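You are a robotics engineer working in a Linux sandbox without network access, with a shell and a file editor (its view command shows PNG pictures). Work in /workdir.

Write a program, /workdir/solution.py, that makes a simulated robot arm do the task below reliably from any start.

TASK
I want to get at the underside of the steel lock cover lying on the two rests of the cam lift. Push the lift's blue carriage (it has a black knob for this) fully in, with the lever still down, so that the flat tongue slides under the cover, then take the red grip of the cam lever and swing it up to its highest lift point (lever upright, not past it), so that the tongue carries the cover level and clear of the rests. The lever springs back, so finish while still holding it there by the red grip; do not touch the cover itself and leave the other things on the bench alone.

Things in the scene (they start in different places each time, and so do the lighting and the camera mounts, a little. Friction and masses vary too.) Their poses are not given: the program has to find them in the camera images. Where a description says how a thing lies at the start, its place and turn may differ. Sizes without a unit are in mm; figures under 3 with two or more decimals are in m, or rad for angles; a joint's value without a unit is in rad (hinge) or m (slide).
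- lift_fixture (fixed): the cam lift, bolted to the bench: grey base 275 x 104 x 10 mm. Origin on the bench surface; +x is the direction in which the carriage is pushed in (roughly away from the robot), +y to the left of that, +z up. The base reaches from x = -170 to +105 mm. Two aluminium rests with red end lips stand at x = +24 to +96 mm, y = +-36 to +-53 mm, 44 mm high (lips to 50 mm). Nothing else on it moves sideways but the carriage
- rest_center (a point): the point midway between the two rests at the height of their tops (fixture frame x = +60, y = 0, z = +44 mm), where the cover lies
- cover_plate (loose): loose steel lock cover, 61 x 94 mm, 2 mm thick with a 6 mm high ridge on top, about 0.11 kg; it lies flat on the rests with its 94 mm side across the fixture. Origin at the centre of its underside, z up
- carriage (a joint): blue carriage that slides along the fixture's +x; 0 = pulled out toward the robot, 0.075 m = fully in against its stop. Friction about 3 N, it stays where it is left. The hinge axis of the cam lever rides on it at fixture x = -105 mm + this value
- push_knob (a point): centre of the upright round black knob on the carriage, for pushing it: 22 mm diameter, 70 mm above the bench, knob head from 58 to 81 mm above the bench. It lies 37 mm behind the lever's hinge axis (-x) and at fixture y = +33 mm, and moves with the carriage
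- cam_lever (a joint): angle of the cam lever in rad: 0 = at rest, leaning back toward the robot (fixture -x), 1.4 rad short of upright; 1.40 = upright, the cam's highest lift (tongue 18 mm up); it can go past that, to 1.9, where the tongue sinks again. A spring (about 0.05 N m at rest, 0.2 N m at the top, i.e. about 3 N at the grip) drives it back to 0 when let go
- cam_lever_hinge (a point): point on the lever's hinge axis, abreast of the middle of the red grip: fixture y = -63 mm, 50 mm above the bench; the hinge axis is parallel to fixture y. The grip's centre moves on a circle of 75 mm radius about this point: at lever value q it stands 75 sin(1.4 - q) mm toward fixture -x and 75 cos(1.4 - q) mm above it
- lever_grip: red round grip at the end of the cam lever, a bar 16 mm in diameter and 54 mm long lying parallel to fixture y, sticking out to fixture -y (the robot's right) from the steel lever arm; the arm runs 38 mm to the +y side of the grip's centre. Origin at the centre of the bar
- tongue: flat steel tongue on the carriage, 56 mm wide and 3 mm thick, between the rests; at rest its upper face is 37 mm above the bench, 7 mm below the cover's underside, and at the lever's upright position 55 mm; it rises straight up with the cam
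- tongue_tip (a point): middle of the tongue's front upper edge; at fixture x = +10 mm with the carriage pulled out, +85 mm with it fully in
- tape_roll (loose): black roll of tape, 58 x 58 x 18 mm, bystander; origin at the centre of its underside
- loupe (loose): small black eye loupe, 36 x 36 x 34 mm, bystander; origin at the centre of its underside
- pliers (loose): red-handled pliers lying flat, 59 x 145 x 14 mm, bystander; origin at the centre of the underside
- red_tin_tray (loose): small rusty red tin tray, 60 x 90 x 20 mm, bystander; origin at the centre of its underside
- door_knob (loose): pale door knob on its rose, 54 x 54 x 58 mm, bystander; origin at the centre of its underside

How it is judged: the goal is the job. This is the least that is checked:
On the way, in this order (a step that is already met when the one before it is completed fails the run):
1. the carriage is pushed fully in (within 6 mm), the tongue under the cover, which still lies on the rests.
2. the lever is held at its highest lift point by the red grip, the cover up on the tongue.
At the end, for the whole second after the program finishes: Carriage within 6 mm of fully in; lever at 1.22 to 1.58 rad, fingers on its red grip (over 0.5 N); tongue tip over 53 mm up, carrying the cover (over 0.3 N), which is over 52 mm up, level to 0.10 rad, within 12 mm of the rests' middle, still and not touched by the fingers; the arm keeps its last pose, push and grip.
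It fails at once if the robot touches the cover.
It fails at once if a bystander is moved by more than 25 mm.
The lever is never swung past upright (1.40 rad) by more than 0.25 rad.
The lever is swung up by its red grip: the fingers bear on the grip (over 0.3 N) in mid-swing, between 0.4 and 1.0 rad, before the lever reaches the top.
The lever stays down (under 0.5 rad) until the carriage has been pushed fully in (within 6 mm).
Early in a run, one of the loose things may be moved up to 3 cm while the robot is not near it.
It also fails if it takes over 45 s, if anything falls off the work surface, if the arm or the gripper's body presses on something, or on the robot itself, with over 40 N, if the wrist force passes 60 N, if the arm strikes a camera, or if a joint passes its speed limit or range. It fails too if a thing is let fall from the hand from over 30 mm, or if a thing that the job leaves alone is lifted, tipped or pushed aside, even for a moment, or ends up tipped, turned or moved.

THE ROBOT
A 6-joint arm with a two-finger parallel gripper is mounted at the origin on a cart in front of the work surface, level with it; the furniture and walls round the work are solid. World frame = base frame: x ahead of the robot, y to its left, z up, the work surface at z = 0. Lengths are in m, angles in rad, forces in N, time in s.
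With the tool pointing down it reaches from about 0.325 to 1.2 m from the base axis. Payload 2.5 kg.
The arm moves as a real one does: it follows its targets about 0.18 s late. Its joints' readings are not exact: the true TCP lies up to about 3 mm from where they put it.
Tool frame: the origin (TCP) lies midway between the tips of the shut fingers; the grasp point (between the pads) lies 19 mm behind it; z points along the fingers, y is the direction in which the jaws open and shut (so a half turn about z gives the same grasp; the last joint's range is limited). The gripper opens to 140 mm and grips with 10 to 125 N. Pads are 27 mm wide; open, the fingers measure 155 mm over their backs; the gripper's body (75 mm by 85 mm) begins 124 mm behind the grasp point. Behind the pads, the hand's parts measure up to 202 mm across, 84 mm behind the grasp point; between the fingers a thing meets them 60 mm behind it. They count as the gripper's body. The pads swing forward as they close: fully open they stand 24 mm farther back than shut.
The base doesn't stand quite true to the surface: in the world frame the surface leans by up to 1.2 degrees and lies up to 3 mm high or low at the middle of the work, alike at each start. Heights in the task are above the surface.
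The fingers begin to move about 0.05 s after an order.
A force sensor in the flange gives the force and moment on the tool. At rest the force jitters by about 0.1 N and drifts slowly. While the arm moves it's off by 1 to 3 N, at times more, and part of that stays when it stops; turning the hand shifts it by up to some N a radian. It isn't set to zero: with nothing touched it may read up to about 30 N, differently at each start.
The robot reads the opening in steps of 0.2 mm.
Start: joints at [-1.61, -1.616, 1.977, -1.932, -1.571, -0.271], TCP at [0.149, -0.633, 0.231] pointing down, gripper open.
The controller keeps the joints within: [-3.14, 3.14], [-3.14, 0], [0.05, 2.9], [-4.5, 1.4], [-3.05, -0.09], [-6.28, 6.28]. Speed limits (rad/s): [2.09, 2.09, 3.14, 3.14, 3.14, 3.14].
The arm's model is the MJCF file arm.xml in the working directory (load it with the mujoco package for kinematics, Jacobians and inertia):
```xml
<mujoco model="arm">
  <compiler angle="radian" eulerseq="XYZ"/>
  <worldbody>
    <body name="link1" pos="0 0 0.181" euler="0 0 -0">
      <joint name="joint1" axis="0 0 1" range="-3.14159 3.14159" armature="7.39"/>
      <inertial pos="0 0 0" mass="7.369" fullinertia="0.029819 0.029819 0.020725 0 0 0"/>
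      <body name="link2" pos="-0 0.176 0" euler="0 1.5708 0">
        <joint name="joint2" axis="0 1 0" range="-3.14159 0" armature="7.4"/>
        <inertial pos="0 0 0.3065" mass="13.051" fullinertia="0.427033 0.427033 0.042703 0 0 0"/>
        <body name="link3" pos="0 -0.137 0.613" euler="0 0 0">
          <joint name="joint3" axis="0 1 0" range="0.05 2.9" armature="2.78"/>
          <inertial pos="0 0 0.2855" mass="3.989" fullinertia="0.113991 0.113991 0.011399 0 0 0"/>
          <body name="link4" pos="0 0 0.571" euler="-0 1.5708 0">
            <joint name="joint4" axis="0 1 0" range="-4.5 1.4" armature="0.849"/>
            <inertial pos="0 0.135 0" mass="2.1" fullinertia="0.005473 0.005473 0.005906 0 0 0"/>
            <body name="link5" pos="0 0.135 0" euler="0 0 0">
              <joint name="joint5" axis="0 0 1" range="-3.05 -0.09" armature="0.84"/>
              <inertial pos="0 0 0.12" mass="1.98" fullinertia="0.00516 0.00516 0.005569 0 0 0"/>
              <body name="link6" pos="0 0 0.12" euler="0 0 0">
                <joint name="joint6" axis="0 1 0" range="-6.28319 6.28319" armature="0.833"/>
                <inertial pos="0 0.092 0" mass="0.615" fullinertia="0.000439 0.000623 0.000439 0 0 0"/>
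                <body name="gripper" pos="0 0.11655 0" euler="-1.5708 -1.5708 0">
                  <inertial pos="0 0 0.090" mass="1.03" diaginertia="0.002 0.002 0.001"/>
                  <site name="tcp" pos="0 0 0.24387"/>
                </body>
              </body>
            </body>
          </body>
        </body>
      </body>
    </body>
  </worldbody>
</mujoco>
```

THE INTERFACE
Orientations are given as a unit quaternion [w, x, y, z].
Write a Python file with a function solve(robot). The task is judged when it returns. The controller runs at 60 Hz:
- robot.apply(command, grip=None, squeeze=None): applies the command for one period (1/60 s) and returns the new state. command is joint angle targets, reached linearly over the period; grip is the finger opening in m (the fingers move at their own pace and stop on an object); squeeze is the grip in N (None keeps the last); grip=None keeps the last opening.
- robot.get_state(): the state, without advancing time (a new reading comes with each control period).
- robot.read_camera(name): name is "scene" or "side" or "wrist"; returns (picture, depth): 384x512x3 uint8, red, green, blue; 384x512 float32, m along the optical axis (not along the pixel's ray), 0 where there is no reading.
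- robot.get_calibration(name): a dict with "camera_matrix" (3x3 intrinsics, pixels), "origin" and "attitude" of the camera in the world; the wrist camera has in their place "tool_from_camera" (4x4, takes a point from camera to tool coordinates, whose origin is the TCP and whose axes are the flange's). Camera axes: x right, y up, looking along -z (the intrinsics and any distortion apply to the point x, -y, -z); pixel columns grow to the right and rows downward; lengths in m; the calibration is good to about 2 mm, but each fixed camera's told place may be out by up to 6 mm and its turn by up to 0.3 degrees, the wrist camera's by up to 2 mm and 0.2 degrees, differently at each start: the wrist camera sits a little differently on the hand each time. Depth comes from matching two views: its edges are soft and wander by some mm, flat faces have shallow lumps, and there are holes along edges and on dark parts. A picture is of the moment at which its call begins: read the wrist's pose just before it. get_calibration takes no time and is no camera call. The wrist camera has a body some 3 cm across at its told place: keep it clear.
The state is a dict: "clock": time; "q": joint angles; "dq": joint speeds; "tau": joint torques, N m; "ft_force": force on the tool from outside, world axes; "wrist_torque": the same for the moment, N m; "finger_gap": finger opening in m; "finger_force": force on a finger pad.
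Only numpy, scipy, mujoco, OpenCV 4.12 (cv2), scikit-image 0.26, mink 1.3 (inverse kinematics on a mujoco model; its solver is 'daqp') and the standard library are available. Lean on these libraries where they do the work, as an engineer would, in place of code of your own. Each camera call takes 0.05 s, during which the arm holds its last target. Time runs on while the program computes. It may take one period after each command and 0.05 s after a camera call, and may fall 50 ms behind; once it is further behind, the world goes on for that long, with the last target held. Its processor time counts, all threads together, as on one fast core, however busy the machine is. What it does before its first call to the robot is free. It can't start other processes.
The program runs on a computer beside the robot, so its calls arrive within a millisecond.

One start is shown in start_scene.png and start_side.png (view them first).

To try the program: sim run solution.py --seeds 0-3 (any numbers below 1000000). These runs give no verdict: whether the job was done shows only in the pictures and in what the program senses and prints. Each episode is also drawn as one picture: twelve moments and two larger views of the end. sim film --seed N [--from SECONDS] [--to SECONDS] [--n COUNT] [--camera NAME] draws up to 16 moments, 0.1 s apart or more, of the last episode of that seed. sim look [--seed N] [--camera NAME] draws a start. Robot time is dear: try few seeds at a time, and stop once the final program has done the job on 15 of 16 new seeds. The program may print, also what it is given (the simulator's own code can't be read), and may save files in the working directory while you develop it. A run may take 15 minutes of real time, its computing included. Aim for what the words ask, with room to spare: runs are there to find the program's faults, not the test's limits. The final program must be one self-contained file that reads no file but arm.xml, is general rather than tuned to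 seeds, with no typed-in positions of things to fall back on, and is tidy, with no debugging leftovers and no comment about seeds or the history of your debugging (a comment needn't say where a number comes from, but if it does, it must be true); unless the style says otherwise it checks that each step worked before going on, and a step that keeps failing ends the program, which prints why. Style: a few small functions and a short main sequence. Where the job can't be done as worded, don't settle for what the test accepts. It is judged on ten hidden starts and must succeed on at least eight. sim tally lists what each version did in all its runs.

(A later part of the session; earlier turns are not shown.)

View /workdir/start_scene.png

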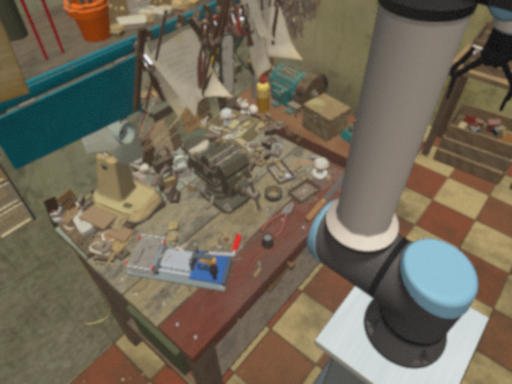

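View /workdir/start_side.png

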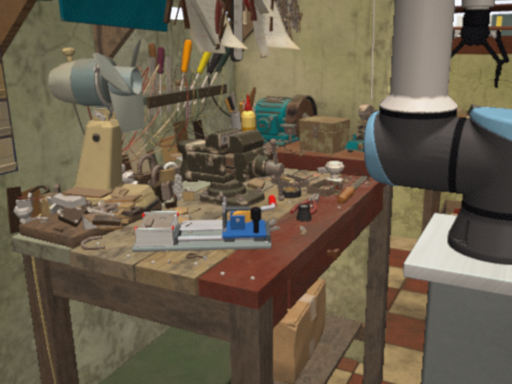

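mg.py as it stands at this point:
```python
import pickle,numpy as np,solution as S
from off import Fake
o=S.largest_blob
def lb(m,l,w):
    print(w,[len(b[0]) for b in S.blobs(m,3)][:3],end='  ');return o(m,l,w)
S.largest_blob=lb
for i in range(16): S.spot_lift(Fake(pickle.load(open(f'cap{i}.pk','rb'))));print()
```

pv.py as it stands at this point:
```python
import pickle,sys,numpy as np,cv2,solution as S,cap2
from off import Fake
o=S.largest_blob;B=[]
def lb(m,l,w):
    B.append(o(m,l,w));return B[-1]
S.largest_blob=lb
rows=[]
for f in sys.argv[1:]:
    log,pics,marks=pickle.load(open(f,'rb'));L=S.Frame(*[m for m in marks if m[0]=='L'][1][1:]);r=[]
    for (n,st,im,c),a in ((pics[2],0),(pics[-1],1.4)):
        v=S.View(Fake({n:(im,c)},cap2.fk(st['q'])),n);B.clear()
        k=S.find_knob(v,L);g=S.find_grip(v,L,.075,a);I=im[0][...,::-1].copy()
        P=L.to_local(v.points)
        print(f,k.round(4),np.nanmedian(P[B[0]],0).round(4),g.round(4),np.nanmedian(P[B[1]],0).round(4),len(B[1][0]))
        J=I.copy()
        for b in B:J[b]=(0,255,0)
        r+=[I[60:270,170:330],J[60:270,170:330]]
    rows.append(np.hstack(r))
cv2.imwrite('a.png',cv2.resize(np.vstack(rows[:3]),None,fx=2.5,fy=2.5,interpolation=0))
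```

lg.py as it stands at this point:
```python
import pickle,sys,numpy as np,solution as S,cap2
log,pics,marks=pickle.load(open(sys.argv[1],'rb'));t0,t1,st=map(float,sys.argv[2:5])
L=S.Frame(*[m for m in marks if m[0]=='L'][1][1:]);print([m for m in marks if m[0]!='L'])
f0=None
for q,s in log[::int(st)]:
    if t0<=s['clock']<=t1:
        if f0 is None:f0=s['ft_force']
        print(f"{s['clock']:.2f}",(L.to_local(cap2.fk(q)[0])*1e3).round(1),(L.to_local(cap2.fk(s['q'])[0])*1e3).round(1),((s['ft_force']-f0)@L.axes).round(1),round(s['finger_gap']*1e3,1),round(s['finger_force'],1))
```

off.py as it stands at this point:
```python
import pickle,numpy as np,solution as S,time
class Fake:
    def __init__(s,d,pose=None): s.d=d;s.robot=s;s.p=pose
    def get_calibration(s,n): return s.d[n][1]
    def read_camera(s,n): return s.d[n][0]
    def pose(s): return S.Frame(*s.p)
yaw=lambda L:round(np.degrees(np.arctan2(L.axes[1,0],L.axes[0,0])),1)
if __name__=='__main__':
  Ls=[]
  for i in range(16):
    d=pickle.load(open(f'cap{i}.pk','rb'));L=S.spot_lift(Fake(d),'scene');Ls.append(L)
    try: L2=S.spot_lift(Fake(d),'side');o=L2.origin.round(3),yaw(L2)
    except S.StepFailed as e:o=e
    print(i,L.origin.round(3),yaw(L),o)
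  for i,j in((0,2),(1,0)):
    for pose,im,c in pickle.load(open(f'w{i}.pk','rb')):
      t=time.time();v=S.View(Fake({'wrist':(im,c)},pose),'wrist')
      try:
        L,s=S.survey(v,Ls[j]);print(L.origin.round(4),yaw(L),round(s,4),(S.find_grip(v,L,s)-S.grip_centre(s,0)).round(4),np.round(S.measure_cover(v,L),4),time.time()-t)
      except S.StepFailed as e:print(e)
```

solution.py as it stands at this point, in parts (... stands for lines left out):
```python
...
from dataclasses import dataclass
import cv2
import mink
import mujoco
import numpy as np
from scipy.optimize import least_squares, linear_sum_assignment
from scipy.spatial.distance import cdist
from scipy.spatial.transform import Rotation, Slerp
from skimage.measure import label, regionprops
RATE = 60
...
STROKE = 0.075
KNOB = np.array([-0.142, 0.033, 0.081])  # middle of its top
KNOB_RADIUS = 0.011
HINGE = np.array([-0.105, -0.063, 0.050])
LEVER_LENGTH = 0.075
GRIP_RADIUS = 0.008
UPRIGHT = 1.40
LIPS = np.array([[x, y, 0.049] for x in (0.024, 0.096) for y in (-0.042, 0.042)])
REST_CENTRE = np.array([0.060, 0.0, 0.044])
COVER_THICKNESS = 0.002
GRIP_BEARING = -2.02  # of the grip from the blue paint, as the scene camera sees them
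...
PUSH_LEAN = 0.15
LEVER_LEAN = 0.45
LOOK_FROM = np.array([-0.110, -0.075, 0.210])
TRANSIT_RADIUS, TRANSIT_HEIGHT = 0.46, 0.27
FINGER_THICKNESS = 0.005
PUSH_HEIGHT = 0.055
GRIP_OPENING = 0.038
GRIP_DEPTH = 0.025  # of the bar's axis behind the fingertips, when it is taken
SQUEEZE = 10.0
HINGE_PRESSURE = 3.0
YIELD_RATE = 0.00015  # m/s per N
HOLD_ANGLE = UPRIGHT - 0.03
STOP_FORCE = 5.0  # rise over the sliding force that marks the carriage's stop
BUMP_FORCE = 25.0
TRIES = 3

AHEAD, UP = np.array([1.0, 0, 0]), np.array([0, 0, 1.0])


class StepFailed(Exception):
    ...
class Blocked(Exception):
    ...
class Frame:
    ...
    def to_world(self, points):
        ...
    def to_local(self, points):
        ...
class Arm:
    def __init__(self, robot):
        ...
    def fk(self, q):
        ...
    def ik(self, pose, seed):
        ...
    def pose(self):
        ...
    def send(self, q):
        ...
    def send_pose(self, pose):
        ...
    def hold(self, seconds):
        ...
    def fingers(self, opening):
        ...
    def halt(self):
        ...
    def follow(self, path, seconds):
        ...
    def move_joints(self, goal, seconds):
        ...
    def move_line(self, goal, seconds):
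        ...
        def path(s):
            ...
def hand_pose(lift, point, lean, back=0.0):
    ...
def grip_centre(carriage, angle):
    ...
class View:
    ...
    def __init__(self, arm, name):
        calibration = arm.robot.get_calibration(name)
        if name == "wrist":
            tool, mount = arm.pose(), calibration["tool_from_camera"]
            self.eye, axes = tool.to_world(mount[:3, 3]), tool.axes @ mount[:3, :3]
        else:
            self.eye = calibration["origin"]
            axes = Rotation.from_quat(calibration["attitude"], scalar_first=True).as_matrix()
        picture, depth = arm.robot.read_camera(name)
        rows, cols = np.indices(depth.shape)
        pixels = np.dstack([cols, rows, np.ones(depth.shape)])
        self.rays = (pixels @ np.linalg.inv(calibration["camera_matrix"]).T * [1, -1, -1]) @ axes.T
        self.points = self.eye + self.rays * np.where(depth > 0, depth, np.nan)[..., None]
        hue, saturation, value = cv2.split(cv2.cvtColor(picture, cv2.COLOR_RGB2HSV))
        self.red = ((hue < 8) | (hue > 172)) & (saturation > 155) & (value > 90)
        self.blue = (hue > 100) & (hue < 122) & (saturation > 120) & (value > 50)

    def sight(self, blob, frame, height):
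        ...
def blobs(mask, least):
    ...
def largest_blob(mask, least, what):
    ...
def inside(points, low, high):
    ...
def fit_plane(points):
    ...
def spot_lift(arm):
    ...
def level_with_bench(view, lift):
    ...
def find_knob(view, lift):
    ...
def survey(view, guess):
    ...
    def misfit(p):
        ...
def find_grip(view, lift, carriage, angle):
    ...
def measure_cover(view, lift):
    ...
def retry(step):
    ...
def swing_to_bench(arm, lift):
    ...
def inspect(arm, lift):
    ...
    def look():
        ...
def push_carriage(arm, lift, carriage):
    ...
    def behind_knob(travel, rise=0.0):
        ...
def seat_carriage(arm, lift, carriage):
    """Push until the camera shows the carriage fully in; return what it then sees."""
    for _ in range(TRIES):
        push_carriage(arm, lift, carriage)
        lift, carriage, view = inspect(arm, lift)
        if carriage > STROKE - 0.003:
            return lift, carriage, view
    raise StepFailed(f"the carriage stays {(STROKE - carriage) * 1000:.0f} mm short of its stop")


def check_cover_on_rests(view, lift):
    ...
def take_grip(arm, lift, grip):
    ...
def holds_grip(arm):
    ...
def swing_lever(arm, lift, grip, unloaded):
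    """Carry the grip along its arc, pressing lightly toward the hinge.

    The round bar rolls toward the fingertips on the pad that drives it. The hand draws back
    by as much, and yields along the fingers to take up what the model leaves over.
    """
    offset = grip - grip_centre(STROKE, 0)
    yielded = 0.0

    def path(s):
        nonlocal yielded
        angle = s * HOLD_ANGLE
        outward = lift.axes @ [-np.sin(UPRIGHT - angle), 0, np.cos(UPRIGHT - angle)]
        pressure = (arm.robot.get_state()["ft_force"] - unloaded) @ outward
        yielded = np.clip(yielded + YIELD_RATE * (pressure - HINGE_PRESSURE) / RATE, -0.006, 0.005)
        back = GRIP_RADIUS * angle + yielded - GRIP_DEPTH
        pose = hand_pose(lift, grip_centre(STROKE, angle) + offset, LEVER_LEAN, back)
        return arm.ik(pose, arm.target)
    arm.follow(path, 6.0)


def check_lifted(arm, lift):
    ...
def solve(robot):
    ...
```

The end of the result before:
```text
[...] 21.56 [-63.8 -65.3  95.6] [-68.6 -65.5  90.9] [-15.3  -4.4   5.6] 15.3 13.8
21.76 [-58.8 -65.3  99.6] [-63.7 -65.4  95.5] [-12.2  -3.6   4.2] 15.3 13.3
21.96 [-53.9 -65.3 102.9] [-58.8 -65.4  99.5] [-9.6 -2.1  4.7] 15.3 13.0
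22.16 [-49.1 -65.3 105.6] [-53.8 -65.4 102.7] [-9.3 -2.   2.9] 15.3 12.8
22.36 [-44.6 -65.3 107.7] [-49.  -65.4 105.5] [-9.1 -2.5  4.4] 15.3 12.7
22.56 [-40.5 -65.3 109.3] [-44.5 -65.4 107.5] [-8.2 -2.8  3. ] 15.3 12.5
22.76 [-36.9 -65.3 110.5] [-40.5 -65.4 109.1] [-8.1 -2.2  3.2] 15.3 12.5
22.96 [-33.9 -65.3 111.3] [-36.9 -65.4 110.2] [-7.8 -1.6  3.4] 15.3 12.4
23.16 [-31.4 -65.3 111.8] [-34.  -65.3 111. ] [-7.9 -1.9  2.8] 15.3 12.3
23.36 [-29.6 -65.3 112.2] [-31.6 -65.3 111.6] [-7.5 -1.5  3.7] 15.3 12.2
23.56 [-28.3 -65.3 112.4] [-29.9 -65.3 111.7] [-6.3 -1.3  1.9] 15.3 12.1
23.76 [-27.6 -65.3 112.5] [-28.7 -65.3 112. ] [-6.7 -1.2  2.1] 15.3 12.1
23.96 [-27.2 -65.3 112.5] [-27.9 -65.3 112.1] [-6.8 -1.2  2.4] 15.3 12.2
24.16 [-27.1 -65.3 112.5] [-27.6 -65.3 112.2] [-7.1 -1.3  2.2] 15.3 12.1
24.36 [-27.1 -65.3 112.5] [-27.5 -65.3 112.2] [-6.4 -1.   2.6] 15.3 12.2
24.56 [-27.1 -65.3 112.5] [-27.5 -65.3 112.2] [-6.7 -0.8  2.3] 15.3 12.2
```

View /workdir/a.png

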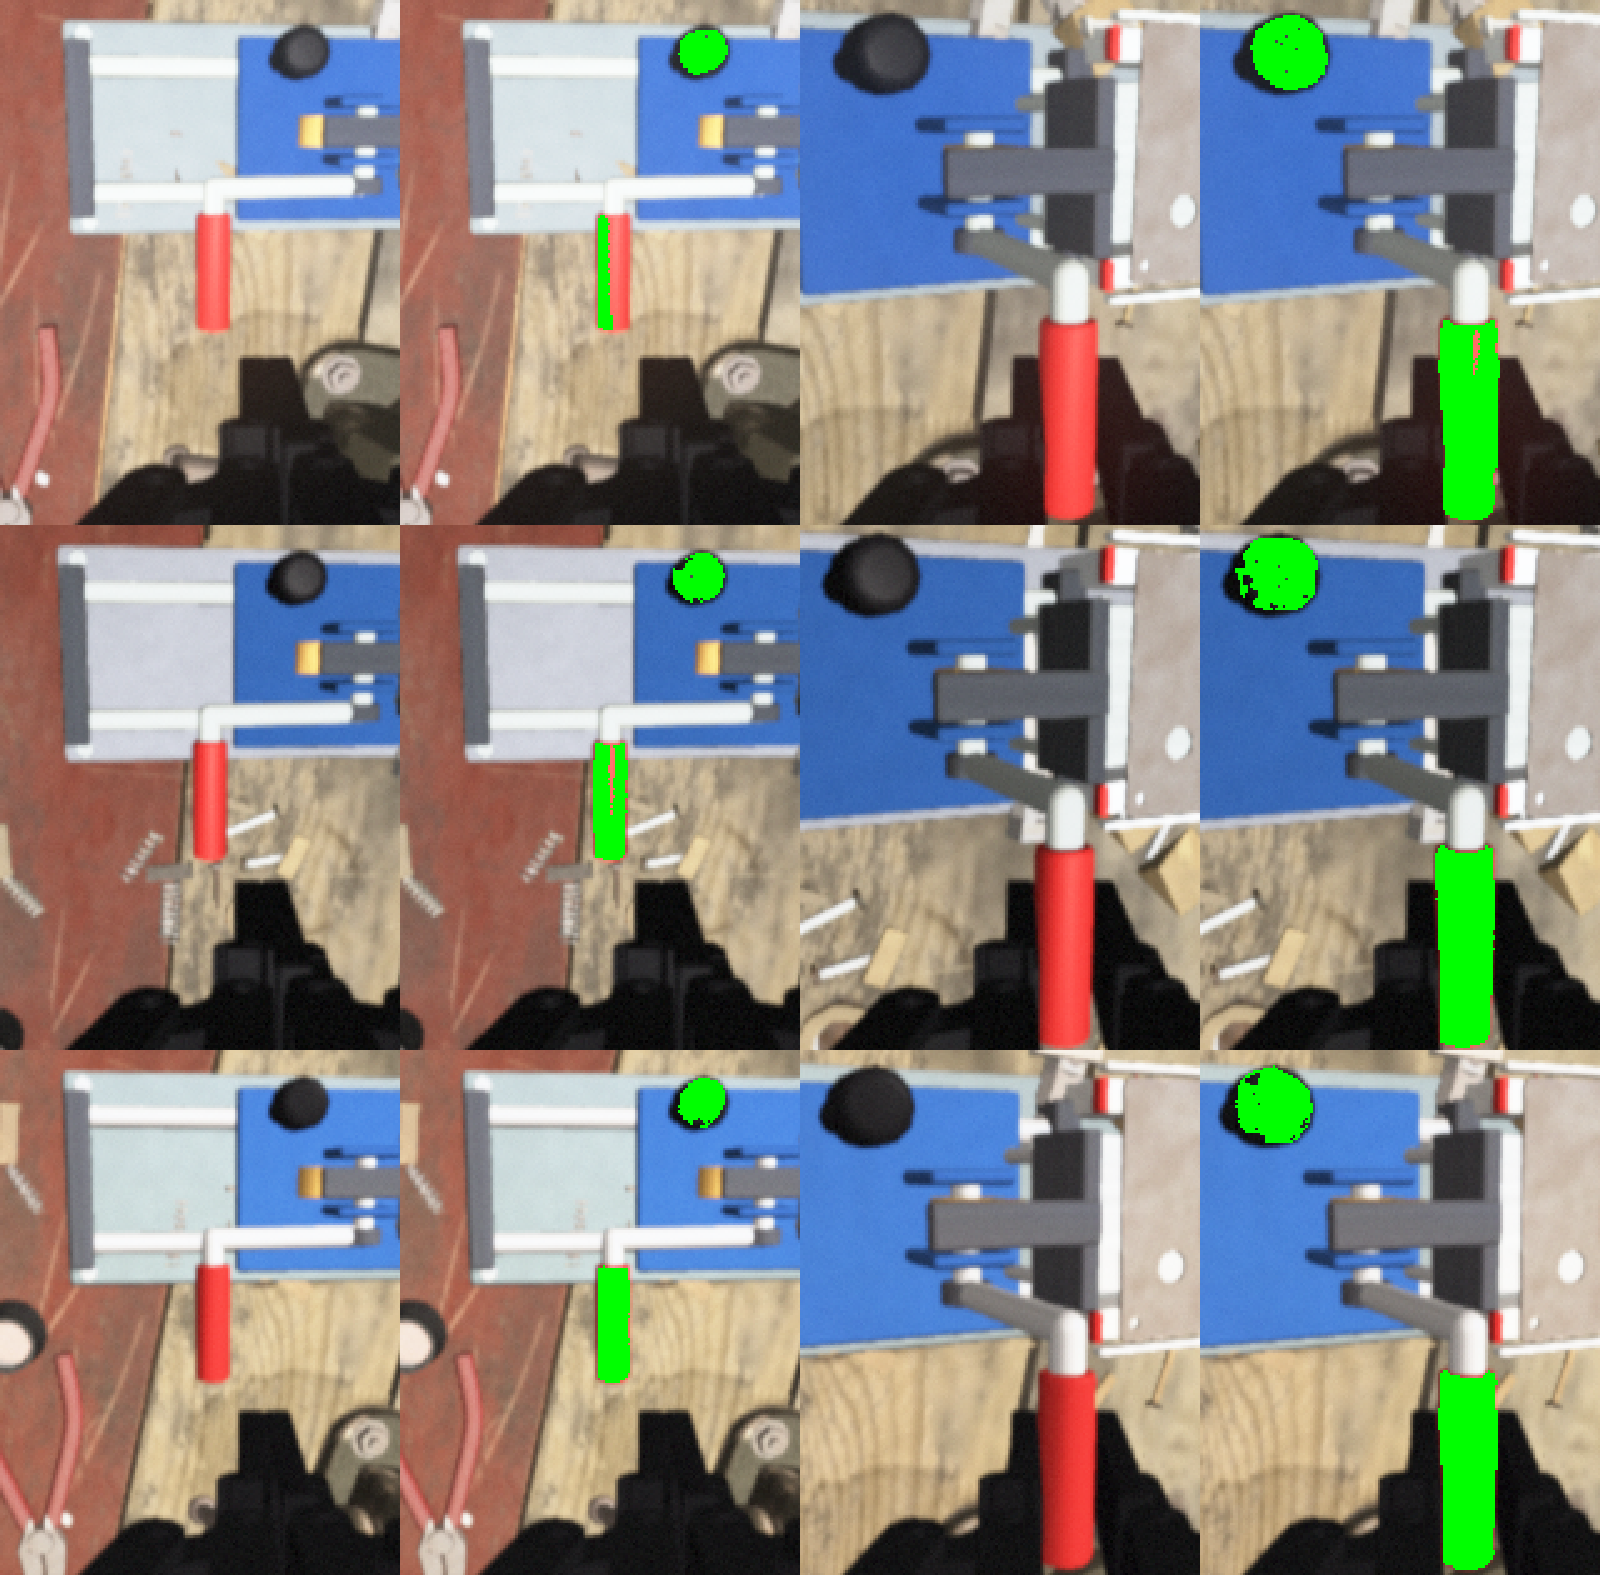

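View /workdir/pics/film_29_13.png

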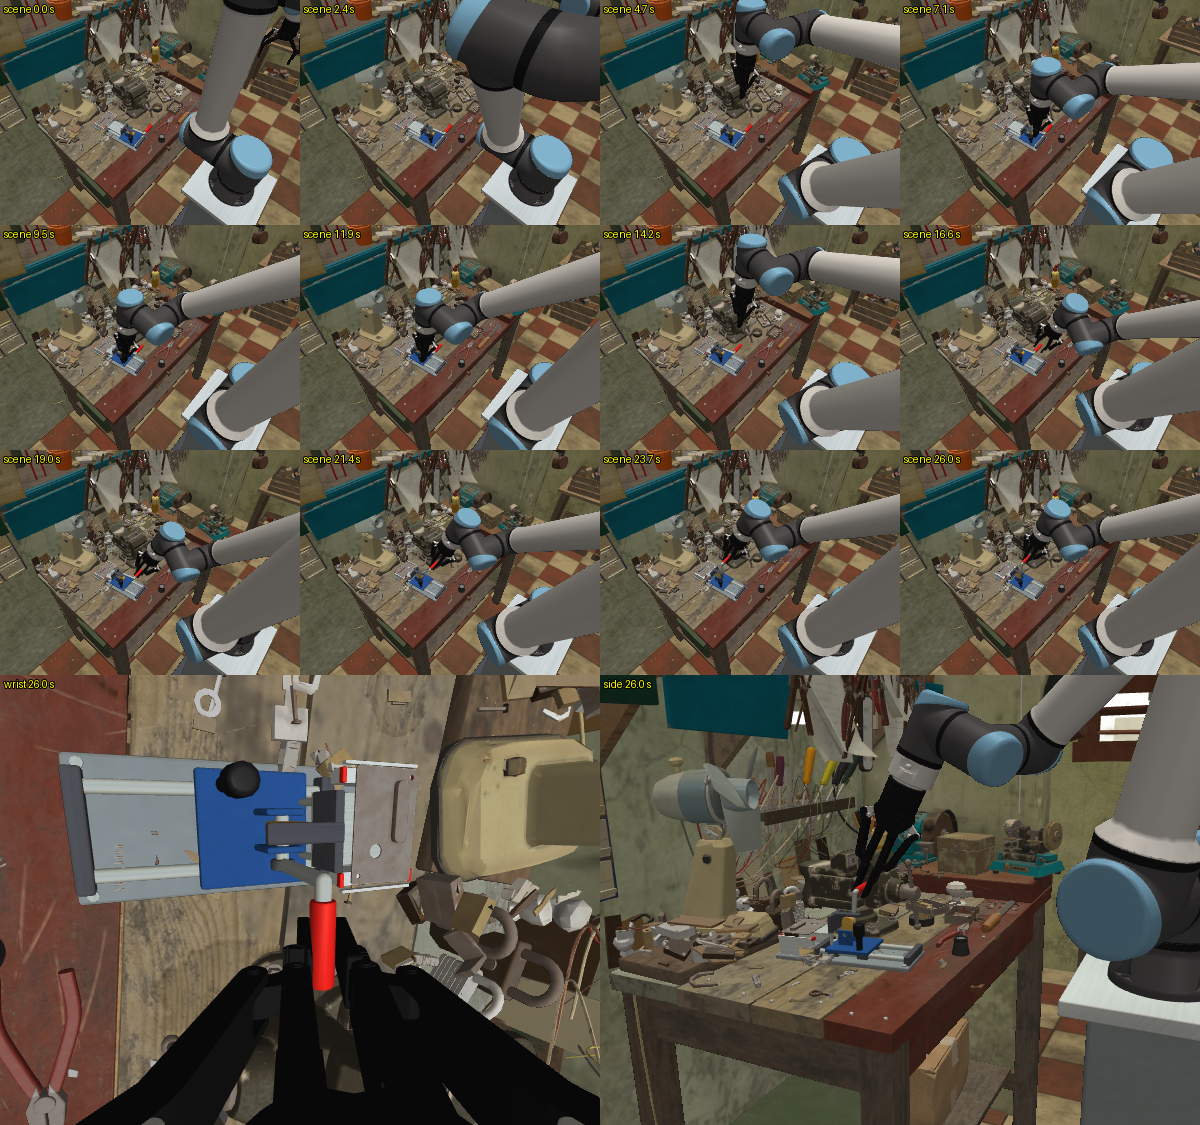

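```bash
cd /workdir; python - <<'E'
s=open('solution.py').read()
def rep(a,b):
    global s
    assert a in s,a
    s=s.replace(a,b)
rep('''        self.red = ((hue < 8) | (hue > 172)) & (saturation > 155) & (value > 90)
''','''        chroma = np.ptp(picture, axis=-1)  # stays high where a highlight pales the paint
        vivid = ((saturation > 155) & (value > 90)) | (chroma > 115)
        self.red = ((hue < 8) | (hue > 172)) & vivid
''')
rep("YIELD_RATE = 0.00015","YIELD_RATE = 0.00028");rep("arm.follow(path, 6.0)","arm.follow(path, 7.5)")
rep("BUMP_FORCE = 25.0","BUMP_FORCE = 30.0");rep("carriage > STROKE - 0.003","carriage > STROKE - 0.004")
open('solution.py','w').write(s)
E
python mg.py | cut -c1-70; python pv.py log_*.pk; rm log_*; cat solution.py tail.py > dbg.py; sim run dbg.py --seeds 12-13;  python lg.py log_18745.pk 16.9 27 15
```

```text
the carriage [459]  the red grip [62]  
the carriage [456, 5]  the red grip [104]  
the carriage [516, 13]  the red grip [106]  
the carriage [477]  the red grip [65]  
the carriage [516, 10]  the red grip [105]  
the carriage [595, 18]  the red grip [86]  
the carriage [426, 6]  the red grip [83]  
the carriage [421]  the red grip [74]  
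the carriage [530, 3]  the red grip [51]  
the carriage [413, 4]  the red grip [71]  
the carriage [357]  the red grip [69]  
the carriage [454]  the red grip [64]  
the carriage [504, 12]  the red grip [87]  
the carriage [472]  the red grip [73]  
the carriage [350]  the red grip [49]  
the carriage [547, 12]  the red grip [97]  
log_13218.pk [-0.0684  0.0328  0.08  ] [-0.0686  0.0328  0.0806] [-0.1035 -0.0646  0.0627] [-0.1048 -0.064   0.0692] 570
log_13218.pk [-0.068   0.0328  0.08  ] [-0.0682  0.0327  0.0808] [-0.0319 -0.0643  0.125 ] [-0.0359 -0.0599  0.1322] 1650
log_17202.pk [-0.068   0.0331  0.08  ] [-0.0679  0.033   0.0807] [-0.1026 -0.064   0.0627] [-0.1037 -0.0636  0.0692] 594
log_17202.pk [-0.0683  0.0325  0.08  ] [-0.0683  0.0325  0.0807] [-0.0306 -0.064   0.125 ] [-0.0347 -0.059   0.132 ] 1676
log_18745.pk [-0.069  0.033  0.08 ] [-0.0694  0.0325  0.0822] [-0.1046 -0.0641  0.0627] [-0.1056 -0.064   0.0701] 612
log_18745.pk [-0.0688  0.0336  0.08  ] [-0.0697  0.0334  0.0829] [-0.0336 -0.0651  0.125 ] [-0.039  -0.0603  0.1342] 1706
log_28116.pk [-0.0684  0.0329  0.08  ] [-0.0687  0.0325  0.0814] [-0.1041 -0.064   0.0627] [-0.1051 -0.0628  0.0696] 600
log_28116.pk [-0.0683  0.033   0.08  ] [-0.0687  0.0329  0.0812] [-0.0347 -0.0647  0.125 ] [-0.0387 -0.0599  0.1323] 1753
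log_29502.pk [-0.0675  0.033   0.08  ] [-0.0678  0.0329  0.0809] [-0.1025 -0.0639  0.0627] [-0.1037 -0.0638  0.0691] 597
log_29502.pk [-0.0681  0.0326  0.08  ] [-0.0684  0.0325  0.0809] [-0.0349 -0.0642  0.125 ] [-0.0388 -0.0596  0.1318] 1721
seed 12: ran (27.45 s, 0.15 s of it while the program computed)
  peaks (forces smoothed over 0.04 s; joint_speed as a share of its limit): {'wrist_N': 14.39, 'joint_speed': 0.61}
  printed:
    5.5 survey [ 0.5628  0.2249 -0.0073] 5.0 0.0107
    14.2 survey [ 0.5629  0.225  -0.0072] 5.0 0.0727
    cover [0.0459 0.0441]
    grip off [-0.0012 -0.0014 -0.    ]
    grip off [ 0.07   -0.0023  0.0623]
    cover [0.0571 0.0384]
    holding the lever upright: carriage at 72.2 mm, lever at 1.38 rad, cover 57.1 mm up and tilted 0.04 rad
    log_18745.pk 0.015312 12.29677900671959
seed 13: ran (27.32 s, 0.12 s of it while the program computed)
  peaks (forces smoothed over 0.04 s; joint_speed as a share of its limit): {'wrist_N': 12.65, 'joint_speed': 0.6}
  printed:
    5.5 survey [ 0.5942  0.1253 -0.0032] 7.5 0.0123
    14.1 survey [ 0.5942  0.1253 -0.0033] 7.5 0.0736
    cover [0.0452 0.0365]
    grip off [ 0.0002 -0.0007 -0.    ]
    grip off [ 0.0727 -0.001   0.0623]
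    cover [0.0555 0.0259]
    holding the lever upright: carriage at 73.1 mm, lever at 1.41 rad, cover 55.5 mm up and tilted 0.03 rad
    log_29502.pk 0.015312 10.825005322694778
seed 12 drawn, picture: /workdir/pics/film_31_12.png
seed 13 drawn, picture: /workdir/pics/film_31_13.png
2 run
[('survey', 5.5167, 5.5167), ('push_carriage', 5.5167, 12.6667), ('survey', 14.2167, 14.2167), ('measure_cover', 14.2167, 14.2667), ('find_grip', 14.2667, 14.2667), ('take_grip', 14.2667, 18.0), ('swing_lever', 18.0, 25.5), ('find_grip', 26.1, 26.1), ('measure_cover', 26.1, 26.1)]
16.97 [-94.2 -64.4  40.2] [-94.5 -64.4  40.5] [0. 0. 0.] 38.0 0.0
17.22 [-94.2 -64.4  40.2] [-94.3 -64.4  40.3] [ 0.1 -0.2 -0.6] 38.0 0.0
17.47 [-94.2 -64.4  40.2] [-93.9 -64.5  40.6] [-0.4 -0.   3.8] 15.3 15.0
17.72 [-94.2 -64.4  40.2] [-93.9 -64.5  40.6] [-0.4 -0.1  3.5] 15.3 15.0
17.97 [-94.2 -64.4  40.2] [-93.9 -64.4  40.6] [-0.2  0.1  3.9] 15.3 15.0
18.22 [-94.2 -64.4  40.2] [-93.9 -64.4  40.6] [-0.9 -0.1  4.7] 15.3 15.0
18.47 [-94.1 -64.4  40.3] [-93.9 -64.4  40.5] [-1.5 -0.1  4.5] 15.3 15.1
18.72 [-94.  -64.4  40.9] [-93.9 -64.4  40.7] [0.  0.2 2.4] 15.3 14.8
18.97 [-93.8 -64.4  41.7] [-93.9 -64.4  41.2] [ 2.7  0.4 -1.7] 15.3 14.4
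19.22 [-93.3 -64.4  43. ] [-93.8 -64.4  41.9] [ 2.9  0.5 -4.3] 15.3 14.2
19.47 [-92.7 -64.4  45. ] [-93.6 -64.4  43.2] [ 1.7 -0.4 -5.2] 15.3 14.2
19.72 [-92.  -64.4  47.8] [-93.2 -64.4  45.2] [-1.8 -1.7 -4.6] 15.3 14.3
19.97 [-91.  -64.4  51.4] [-92.5 -64.4  48.1] [-2.6 -1.9 -4.3] 15.3 14.2
20.22 [-89.7 -64.4  55.6] [-91.4 -64.4  51.9] [-2.2 -2.4 -4.5] 15.3 14.1
20.47 [-88.  -64.4  60.2] [-90.  -64.4  56.2] [-2.7 -2.4 -4.3] 15.3 14.0
20.72 [-85.7 -64.4  65.2] [-88.1 -64.5  60.9] [-5.2 -3.3 -3.8] 15.3 14.0
20.97 [-83.  -64.4  70.8] [-86.  -64.5  65.8] [-10.6  -4.3  -0.7] 15.3 14.4
21.22 [-80.  -64.4  76.7] [-83.3 -64.5  71.4] [-13.5  -4.8   1.1] 15.3 14.4
21.47 [-76.4 -64.4  82.5] [-80.  -64.6  77.4] [-11.1  -4.9   1.1] 15.3 14.1
21.72 [-72.2 -64.4  87.9] [-76.  -64.6  83.3] [-10.4  -4.5   1. ] 15.3 13.8
21.97 [-67.7 -64.4  92.9] [-71.7 -64.5  88.6] [-9.2 -3.2  1.7] 15.3 13.6
22.22 [-62.9 -64.4  97.3] [-67.  -64.6  93.5] [-9.  -3.6  2.2] 15.3 13.5
22.47 [-58.  -64.4 101.1] [-62.1 -64.6  97.8] [-8.5 -3.8  1.8] 15.3 13.3
22.72 [-53.1 -64.4 104.3] [-57.1 -64.6 101.5] [-8.2 -4.1  1.8] 15.3 13.1
22.97 [-48.4 -64.4 106.9] [-52.1 -64.6 104.6] [-8.  -4.   2.8] 15.3 13.0
23.22 [-44.1 -64.4 108.9] [-47.5 -64.6 107.1] [-8.4 -3.5  3. ] 15.3 12.8
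23.47 [-40.1 -64.4 110.4] [-43.2 -64.6 109. ] [-7.2 -3.3  2.7] 15.3 12.7
23.72 [-36.7 -64.4 111.5] [-39.4 -64.6 110.5] [-7.1 -3.6  2.6] 15.3 12.6
23.97 [-33.8 -64.4 112.2] [-36.2 -64.6 111.4] [-6.7 -2.9  2.3] 15.3 12.5
24.22 [-31.5 -64.4 112.7] [-33.5 -64.5 111.9] [-6.1 -2.4  0.8] 15.3 12.3
24.47 [-29.8 -64.4 112.9] [-31.4 -64.6 112.4] [-6.3 -2.9  2.2] 15.3 12.4
24.72 [-28.7 -64.4 113.1] [-29.8 -64.5 112.7] [-5.7 -2.8  2.3] 15.3 12.3
24.97 [-28.1 -64.4 113.2] [-28.9 -64.5 112.8] [-5.8 -2.   2. ] 15.3 12.3
25.22 [-27.8 -64.4 113.2] [-28.4 -64.5 112.9] [-6.1 -2.7  2.4] 15.3 12.3
25.47 [-27.8 -64.4 113.2] [-28.2 -64.5 112.9] [-6.1 -2.1  2.4] 15.3 12.3
25.72 [-27.8 -64.4 113.2] [-28.1 -64.5 112.9] [-5.9 -2.   2.4] 15.3 12.3
25.97 [-27.8 -64.4 113.2] [-28.1 -64.5 112.9] [-6.4 -2.4  2.7] 15.3 12.3
```

```bash
cd /workdir; cat > kn.py <<'E'
import pickle,sys,numpy as np,cv2,solution as S,cap2
from off import Fake
from scipy.ndimage import binary_fill_holes
for f in sys.argv[1:]:
    log,pics,marks=pickle.load(open(f,'rb'));L=S.Frame(*[m for m in marks if m[0]=='L'][1][1:])
    for (n,st,im,c) in (pics[2],pics[-1]):
        v=S.View(Fake({n:(im,c)},cap2.fk(st['q'])),n);P=L.to_local(v.points)
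        b=S.largest_blob(S.inside(P,[-0.19,-0.005,0.074],[-0.03,0.08,0.09]),60,'');z=np.median(P[b][:,2])
        top=P[b][P[b][:,2]>z-.0015]
        # blue plate rear edge
        bl=S.largest_blob(v.blue,100,'');eye=L.to_local(v.eye);r=v.rays[bl]@L.axes;zz=np.nanmedian(P[bl][:,2]);Q=eye+r*((zz-eye[2])/r[:,2:])
        print(f,round(S.find_knob(v,L)[0]+.142,4),round(top[:,0].mean()+.142,4),round(z,4),round(zz,4),np.percentile(Q[:,0],1).round(4))
E
python kn.py log_*
```

```text
log_18745.pk 0.0727 0.0723 0.0822 0.0305 -0.0872
log_18745.pk 0.0722 0.0722 0.0828 0.031 -0.0882
log_29502.pk 0.0736 0.0739 0.0811 0.0299 -0.0856
log_29502.pk 0.0731 0.0735 0.0807 0.0295 -0.0868
```

```bash
cd /workdir; sim run solution.py --seeds 100-107
```

```text
seed 100: ran (27.64 s, 0.11 s of it while the program computed)
  peaks (forces smoothed over 0.04 s; joint_speed as a share of its limit): {'wrist_N': 13.76, 'joint_speed': 0.65}
  printed:
    holding the lever upright: carriage at 73.6 mm, lever at 1.38 rad, cover 55.9 mm up and tilted 0.03 rad
seed 101: ran (27.74 s, 0.24 s of it while the program computed)
  peaks (forces smoothed over 0.04 s; joint_speed as a share of its limit): {'wrist_N': 12.88, 'joint_speed': 0.63}
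  printed:
    holding the lever upright: carriage at 73.6 mm, lever at 1.40 rad, cover 55.4 mm up and tilted 0.03 rad
seed 102: ran (27.47 s, 0.17 s of it while the program computed)
  peaks (forces smoothed over 0.04 s; joint_speed as a share of its limit): {'wrist_N': 13.83, 'joint_speed': 0.65}
  printed:
    holding the lever upright: carriage at 72.9 mm, lever at 1.39 rad, cover 56.8 mm up and tilted 0.04 rad
seed 103: ran (27.33 s, 0.13 s of it while the program computed)
  peaks (forces smoothed over 0.04 s; joint_speed as a share of its limit): {'wrist_N': 12.91, 'joint_speed': 0.61}
  printed:
    holding the lever upright: carriage at 73.2 mm, lever at 1.40 rad, cover 56.0 mm up and tilted 0.03 rad
seed 104: ran (27.42 s)
  peaks (forces smoothed over 0.04 s; joint_speed as a share of its limit): {'wrist_N': 12.5, 'joint_speed': 0.64}
  printed:
    holding the lever upright: carriage at 72.9 mm, lever at 1.38 rad, cover 55.8 mm up and tilted 0.03 rad
seed 105: ran (27.22 s, 0.13 s of it while the program computed)
  peaks (forces smoothed over 0.04 s; joint_speed as a share of its limit): {'wrist_N': 12.25, 'joint_speed': 0.62}
  printed:
    holding the lever upright: carriage at 73.2 mm, lever at 1.42 rad, cover 57.2 mm up and tilted 0.04 rad
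seed 106: ran (27.82 s, 0.19 s of it while the program computed)
  peaks (forces smoothed over 0.04 s; joint_speed as a share of its limit): {'wrist_N': 15.99, 'joint_speed': 0.62}
  printed:
    holding the lever upright: carriage at 73.9 mm, lever at 1.38 rad, cover 55.0 mm up and tilted 0.03 rad
seed 107: ran (27.59 s, 0.09 s of it while the program computed)
  peaks (forces smoothed over 0.04 s; joint_speed as a share of its limit): {'wrist_N': 12.28, 'joint_speed': 0.6}
  printed:
    holding the lever upright: carriage at 74.1 mm, lever at 1.39 rad, cover 55.8 mm up and tilted 0.03 rad
seed 100 drawn, picture: /workdir/pics/film_39_100.png
seed 101 drawn, picture: /workdir/pics/film_39_101.png
seed 102 drawn, picture: /workdir/pics/film_39_102.png
seed 103 drawn, picture: /workdir/pics/film_39_103.png
seed 104 drawn, picture: /workdir/pics/film_39_104.png
seed 105 drawn, picture: /workdir/pics/film_39_105.png
seed 106 drawn, picture: /workdir/pics/film_39_106.png
seed 107 drawn, picture: /workdir/pics/film_39_107.png
8 run
```

```bash
cd /workdir; sed -i 's/^HOLD_ANGLE = UPRIGHT - 0.03/HOLD_ANGLE = UPRIGHT - 0.06  # so that the placing error cannot carry the lever past upright/; s/so that the placing error cannot carry the lever past upright/leaves room for placing error short of upright/' solution.py; sim run solution.py --seeds 200-207 | grep -v 'printed\|drawn'
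```

View /workdir/pics/film_39_106.png

```text
seed 200: ran (27.67 s, 0.14 s of it while the program computed)
  peaks (forces smoothed over 0.04 s; joint_speed as a share of its limit): {'wrist_N': 15.16, 'joint_speed': 0.68}
    holding the lever upright: carriage at 73.9 mm, lever at 1.34 rad, cover 55.7 mm up and tilted 0.03 rad
seed 201: ran (27.22 s, 0.06 s of it while the program computed)
  peaks (forces smoothed over 0.04 s; joint_speed as a share of its limit): {'wrist_N': 13.37, 'joint_speed': 0.62}
    holding the lever upright: carriage at 72.9 mm, lever at 1.35 rad, cover 56.5 mm up and tilted 0.04 rad
seed 202: ran (27.51 s, 0.07 s of it while the program computed)
  peaks (forces smoothed over 0.04 s; joint_speed as a share of its limit): {'wrist_N': 13.98, 'joint_speed': 0.64}
    holding the lever upright: carriage at 72.4 mm, lever at 1.35 rad, cover 55.8 mm up and tilted 0.02 rad
seed 203: ran (27.74 s, 0.16 s of it while the program computed)
  peaks (forces smoothed over 0.04 s; joint_speed as a share of its limit): {'wrist_N': 12.9, 'joint_speed': 0.65}
    holding the lever upright: carriage at 74.8 mm, lever at 1.35 rad, cover 55.0 mm up and tilted 0.04 rad
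seed 204: ran (27.62 s)
  peaks (forces smoothed over 0.04 s; joint_speed as a share of its limit): {'wrist_N': 12.24, 'joint_speed': 0.7}
    holding the lever upright: carriage at 73.6 mm, lever at 1.34 rad, cover 55.4 mm up and tilted 0.03 rad
seed 205: ran (27.7 s)
  peaks (forces smoothed over 0.04 s; joint_speed as a share of its limit): {'wrist_N': 13.62, 'joint_speed': 0.61}
    holding the lever upright: carriage at 72.6 mm, lever at 1.34 rad, cover 55.3 mm up and tilted 0.04 rad
seed 206: ran (27.55 s, 0.05 s of it while the program computed)
  peaks (forces smoothed over 0.04 s; joint_speed as a share of its limit): {'wrist_N': 12.73, 'joint_speed': 0.65}
    holding the lever upright: carriage at 73.5 mm, lever at 1.35 rad, cover 56.1 mm up and tilted 0.03 rad
seed 207: ran (27.87 s, 0.13 s of it while the program computed)
  peaks (forces smoothed over 0.04 s; joint_speed as a share of its limit): {'wrist_N': 14.71, 'joint_speed': 0.63}
    holding the lever upright: carriage at 73.8 mm, lever at 1.33 rad, cover 55.7 mm up and tilted 0.04 rad
8 run
```

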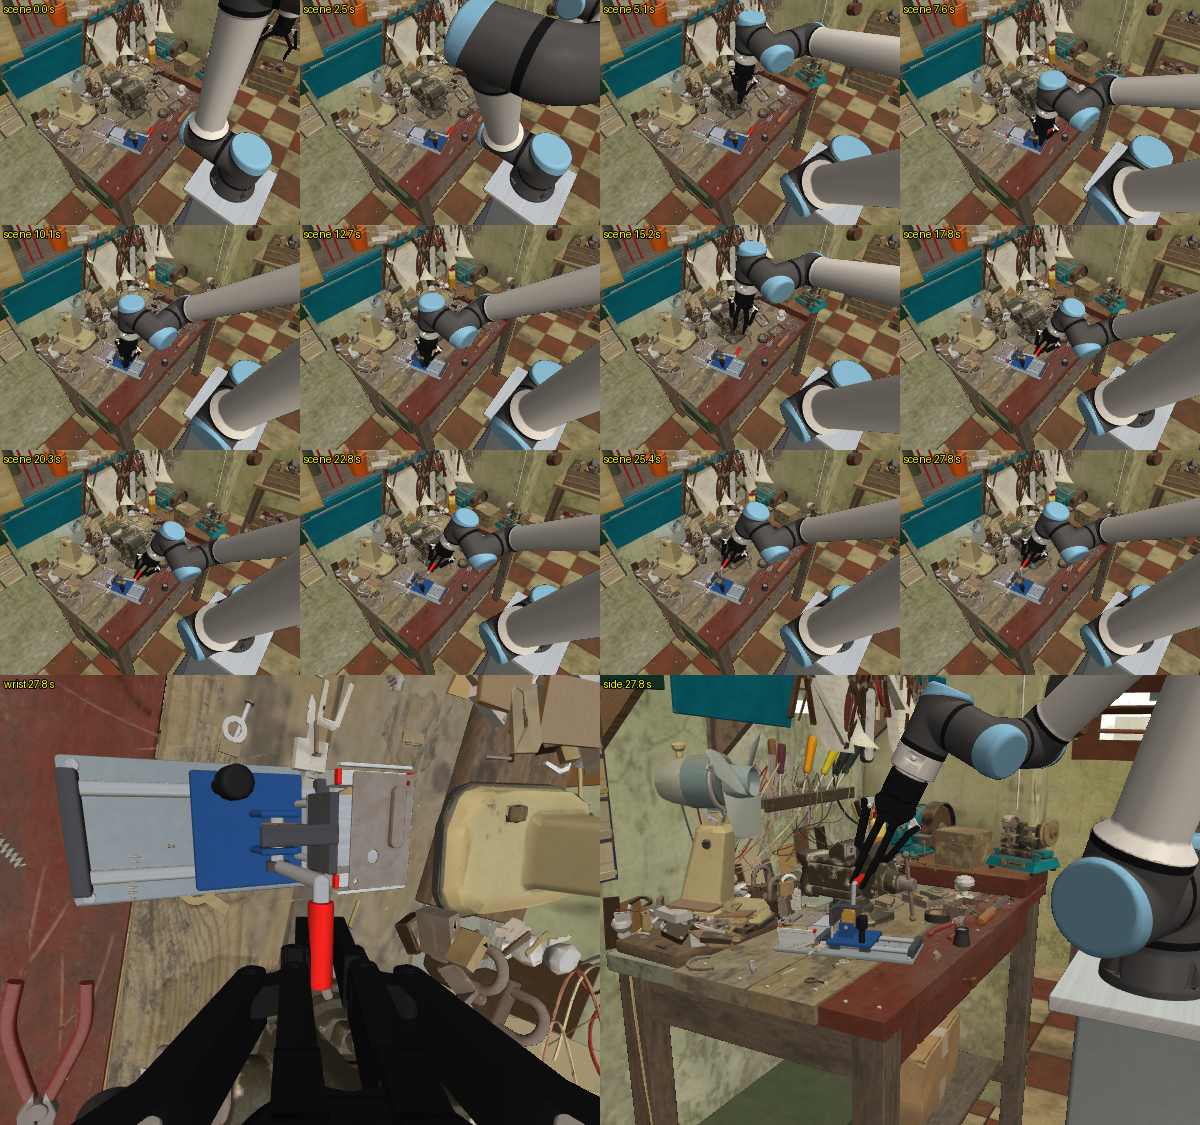

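```bash
cd /workdir; sim run solution.py --seeds 208-215 | grep -v 'printed\|drawn'; sim tally; rm -f *.pk cap*.py dbg.py tail.py an.py kn.py lg.py map*.py mg.py off.py pv.py v.py a.png b.png; rm -rf __pycache__; sed -n 1,50p solution.py; tail -18 solution.py
python -c "
import cv2,glob,numpy as np
f=sorted(glob.glob('pics/film_*_2[01][0-9].png'),key=lambda s:s[-7:]);t=[cv2.resize(cv2.imread(x)[675:,:600],(400,300),interpolation=cv2.INTER_AREA) for x in f];print(len(t))
cv2.imwrite('pics/ends.png',np.vstack([np.hstack(t[i:i+4]) for i in range(0,16,4)]))"
```

View /workdir/pics/ends.png

```text
seed 208: ran (27.47 s, 0.22 s of it while the program computed)
  peaks (forces smoothed over 0.04 s; joint_speed as a share of its limit): {'wrist_N': 13.59, 'joint_speed': 0.61}
    holding the lever upright: carriage at 73.0 mm, lever at 1.38 rad, cover 56.2 mm up and tilted 0.03 rad
seed 209: ran (27.85 s, 0.15 s of it while the program computed)
  peaks (forces smoothed over 0.04 s; joint_speed as a share of its limit): {'wrist_N': 13.99, 'joint_speed': 0.68}
    holding the lever upright: carriage at 73.9 mm, lever at 1.34 rad, cover 55.2 mm up and tilted 0.03 rad
seed 210: ran (27.35 s, 0.05 s of it while the program computed)
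  peaks (forces smoothed over 0.04 s; joint_speed as a share of its limit): {'wrist_N': 12.15, 'joint_speed': 0.62}
    holding the lever upright: carriage at 73.2 mm, lever at 1.38 rad, cover 56.0 mm up and tilted 0.03 rad
seed 211: ran (27.67 s, 0.15 s of it while the program computed)
  peaks (forces smoothed over 0.04 s; joint_speed as a share of its limit): {'wrist_N': 12.39, 'joint_speed': 0.61}
    holding the lever upright: carriage at 73.8 mm, lever at 1.36 rad, cover 55.3 mm up and tilted 0.03 rad
seed 212: ran (27.88 s, 0.07 s of it while the program computed)
  peaks (forces smoothed over 0.04 s; joint_speed as a share of its limit): {'wrist_N': 12.5, 'joint_speed': 0.68}
    holding the lever upright: carriage at 73.9 mm, lever at 1.34 rad, cover 54.6 mm up and tilted 0.03 rad
seed 213: ran (27.47 s, 0.11 s of it while the program computed)
  peaks (forces smoothed over 0.04 s; joint_speed as a share of its limit): {'wrist_N': 12.59, 'joint_speed': 0.62}
    holding the lever upright: carriage at 73.7 mm, lever at 1.35 rad, cover 56.5 mm up and tilted 0.04 rad
seed 214: ran (27.23 s, 0.07 s of it while the program computed)
  peaks (forces smoothed over 0.04 s; joint_speed as a share of its limit): {'wrist_N': 15.4, 'joint_speed': 0.66}
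    holding the lever upright: carriage at 73.5 mm, lever at 1.36 rad, cover 56.0 mm up and tilted 0.03 rad
seed 215: ran (27.42 s)
  peaks (forces smoothed over 0.04 s; joint_speed as a share of its limit): {'wrist_N': 14.29, 'joint_speed': 0.66}
    holding the lever upright: carriage at 73.6 mm, lever at 1.36 rad, cover 56.0 mm up and tilted 0.04 rad
8 run
version 1, cap.py: 4 runs, on seeds 0-3; peak wrist force 0 N, highest fall 0 mm, largest shift of a thing to be left alone 0 mm
version 2, cap2.py: 2 runs, on seeds 0-1; peak wrist force 104 N, highest fall 0 mm, largest shift of a thing to be left alone 0 mm
version 3, cap.py: 12 runs, on seeds 4-15; peak wrist force 0 N, highest fall 0 mm, largest shift of a thing to be left alone 0 mm
version 4, cap2.py: 2 runs, on seeds 2-3; peak wrist force 2 N, highest fall 0 mm, largest shift of a thing to be left alone 0 mm
version 5, dbg.py: 2 runs, on seeds 2-3; peak wrist force 34 N, highest fall 0 mm, largest shift of a thing to be left alone 0 mm
version 6, dbg.py: 2 runs, on seeds 2-3; peak wrist force 14 N, highest fall 0 mm, largest shift of a thing to be left alone 0 mm
version 7, dbg.py: 5 runs, on seeds 10-14; peak wrist force 21 N, highest fall 0 mm, largest shift of a thing to be left alone 0 mm
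version 8, dbg.py: 2 runs, on seeds 12-13; peak wrist force 14 N, highest fall 0 mm, largest shift of a thing to be left alone 0 mm
version 9, solution.py: 8 runs, on seeds 100-107; peak wrist force 16 N, highest fall 0 mm, largest shift of a thing to be left alone 0 mm
version 10, solution.py as it stands: 16 runs, on seeds 200-215; peak wrist force 15 N, highest fall 0 mm, largest shift of a thing to be left alone 0 mm
"""Push the cam lift's carriage in, then swing its lever upright and hold it there.

Lengths are in m. "Lift coordinates" are those of the fixture frame: x along the push,
y to the left, z up from the bench.
"""
from dataclasses import dataclass

import cv2
import mink
import mujoco
import numpy as np
from scipy.optimize import least_squares, linear_sum_assignment
from scipy.spatial.distance import cdist
from scipy.spatial.transform import Rotation, Slerp
from skimage.measure import label, regionprops

RATE = 60

# The lift, in lift coordinates; the carriage's parts are given with it pulled out.
STROKE = 0.075
KNOB = np.array([-0.142, 0.033, 0.081])  # middle of its top
KNOB_RADIUS = 0.011
HINGE = np.array([-0.105, -0.063, 0.050])
LEVER_LENGTH = 0.075
GRIP_RADIUS = 0.008
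UPRIGHT = 1.40
LIPS = np.array([[x, y, 0.049] for x in (0.024, 0.096) for y in (-0.042, 0.042)])
REST_CENTRE = np.array([0.060, 0.0, 0.044])
COVER_THICKNESS = 0.002
GRIP_BEARING = -2.02  # of the grip from the blue paint, as the scene camera sees them

# The hand leans back toward the robot, to keep the wrist from under the bench's shelf.
PUSH_LEAN = 0.15
LEVER_LEAN = 0.45
LOOK_FROM = np.array([-0.110, -0.075, 0.210])
TRANSIT_RADIUS, TRANSIT_HEIGHT = 0.46, 0.27
FINGER_THICKNESS = 0.005
PUSH_HEIGHT = 0.055
GRIP_OPENING = 0.038
GRIP_DEPTH = 0.025  # of the bar's axis behind the fingertips, when it is taken
SQUEEZE = 10.0
HINGE_PRESSURE = 3.0
YIELD_RATE = 0.00028  # m/s per N
HOLD_ANGLE = UPRIGHT - 0.06  # leaves room for placing error short of upright
STOP_FORCE = 5.0  # rise over the sliding force that marks the carriage's stop
BUMP_FORCE = 30.0
TRIES = 3

AHEAD, UP = np.array([1.0, 0, 0]), np.array([0, 0, 1.0])

    print(f"holding the lever upright: {seen}")


def solve(robot):
    arm = Arm(robot)
    try:
        arm.fingers(0.0)
        lift = retry(lambda: spot_lift(arm))
        swing_to_bench(arm, lift)
        lift, carriage, _ = inspect(arm, lift)
        lift, carriage, view = seat_carriage(arm, lift, carriage)
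        check_cover_on_rests(view, lift)
        grip = find_grip(view, lift, carriage, 0.0)
        unloaded = retry(lambda: take_grip(arm, lift, grip))
        swing_lever(arm, lift, grip, unloaded)
        retry(lambda: check_lifted(arm, lift))
    except (StepFailed, Blocked) as failure:
        print(f"stopped: {failure}")
16
```

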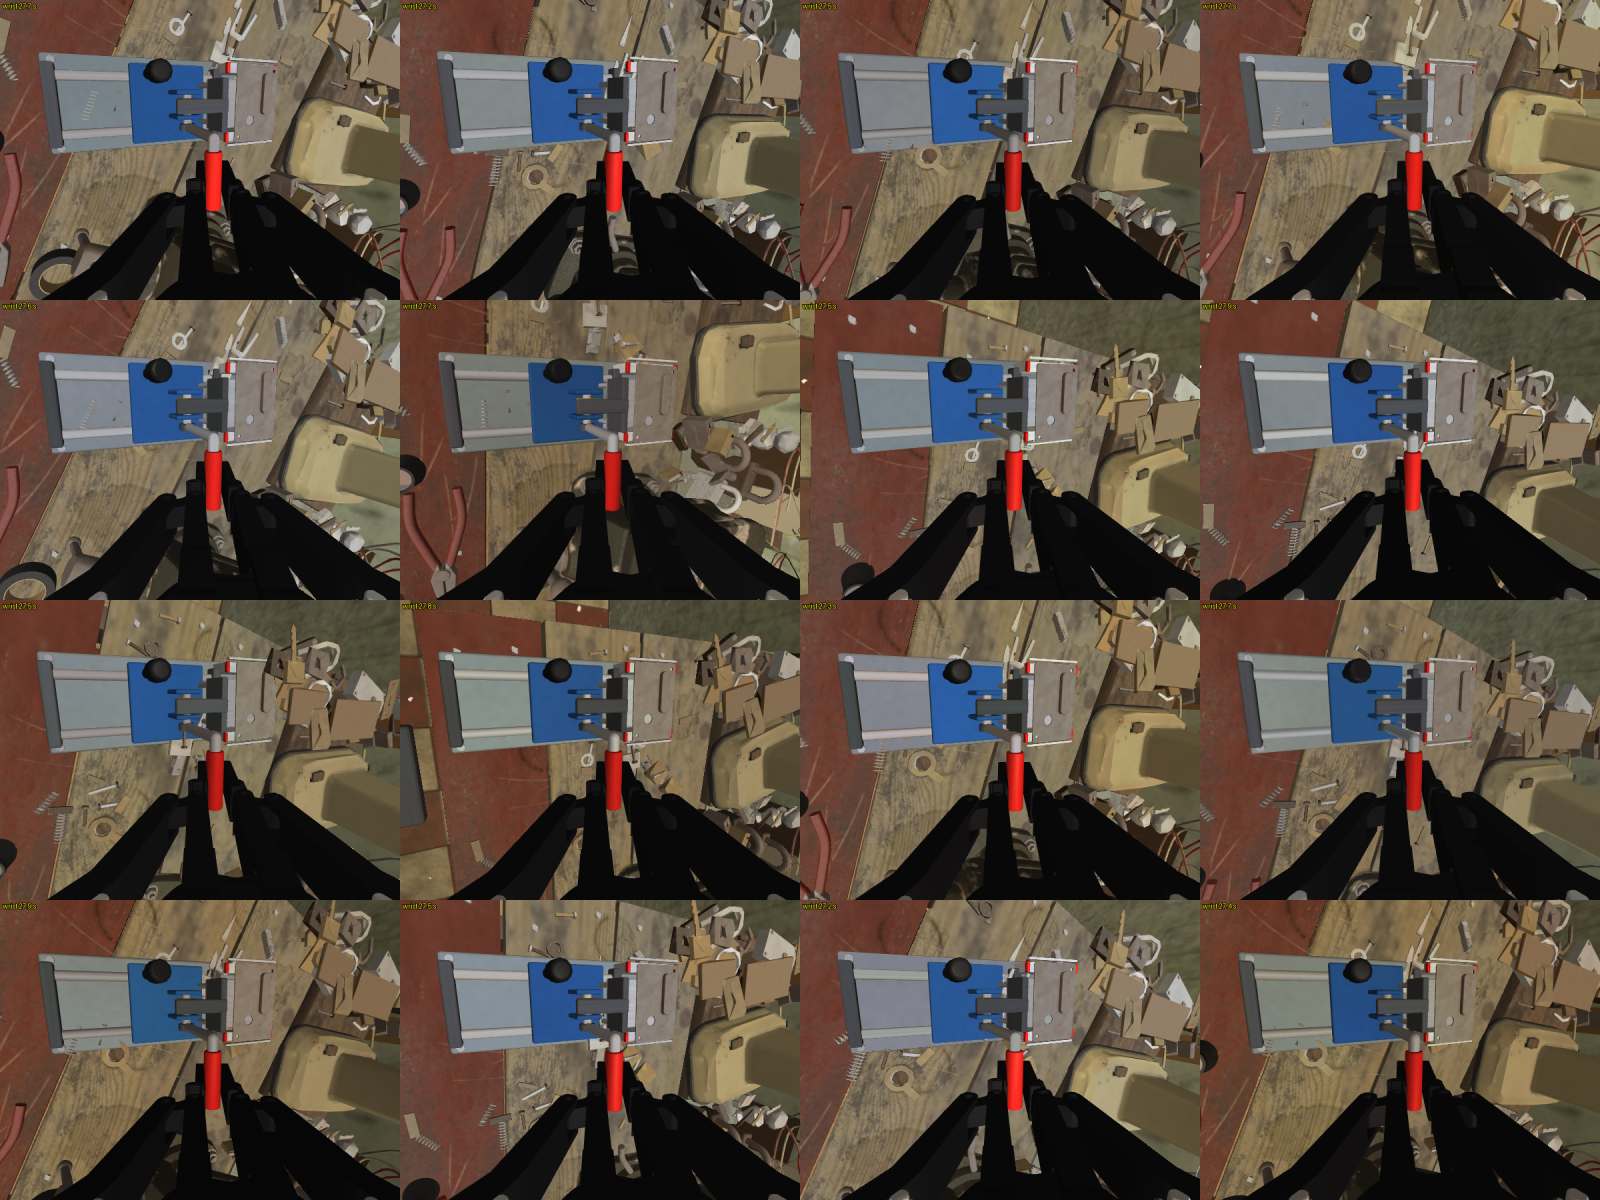

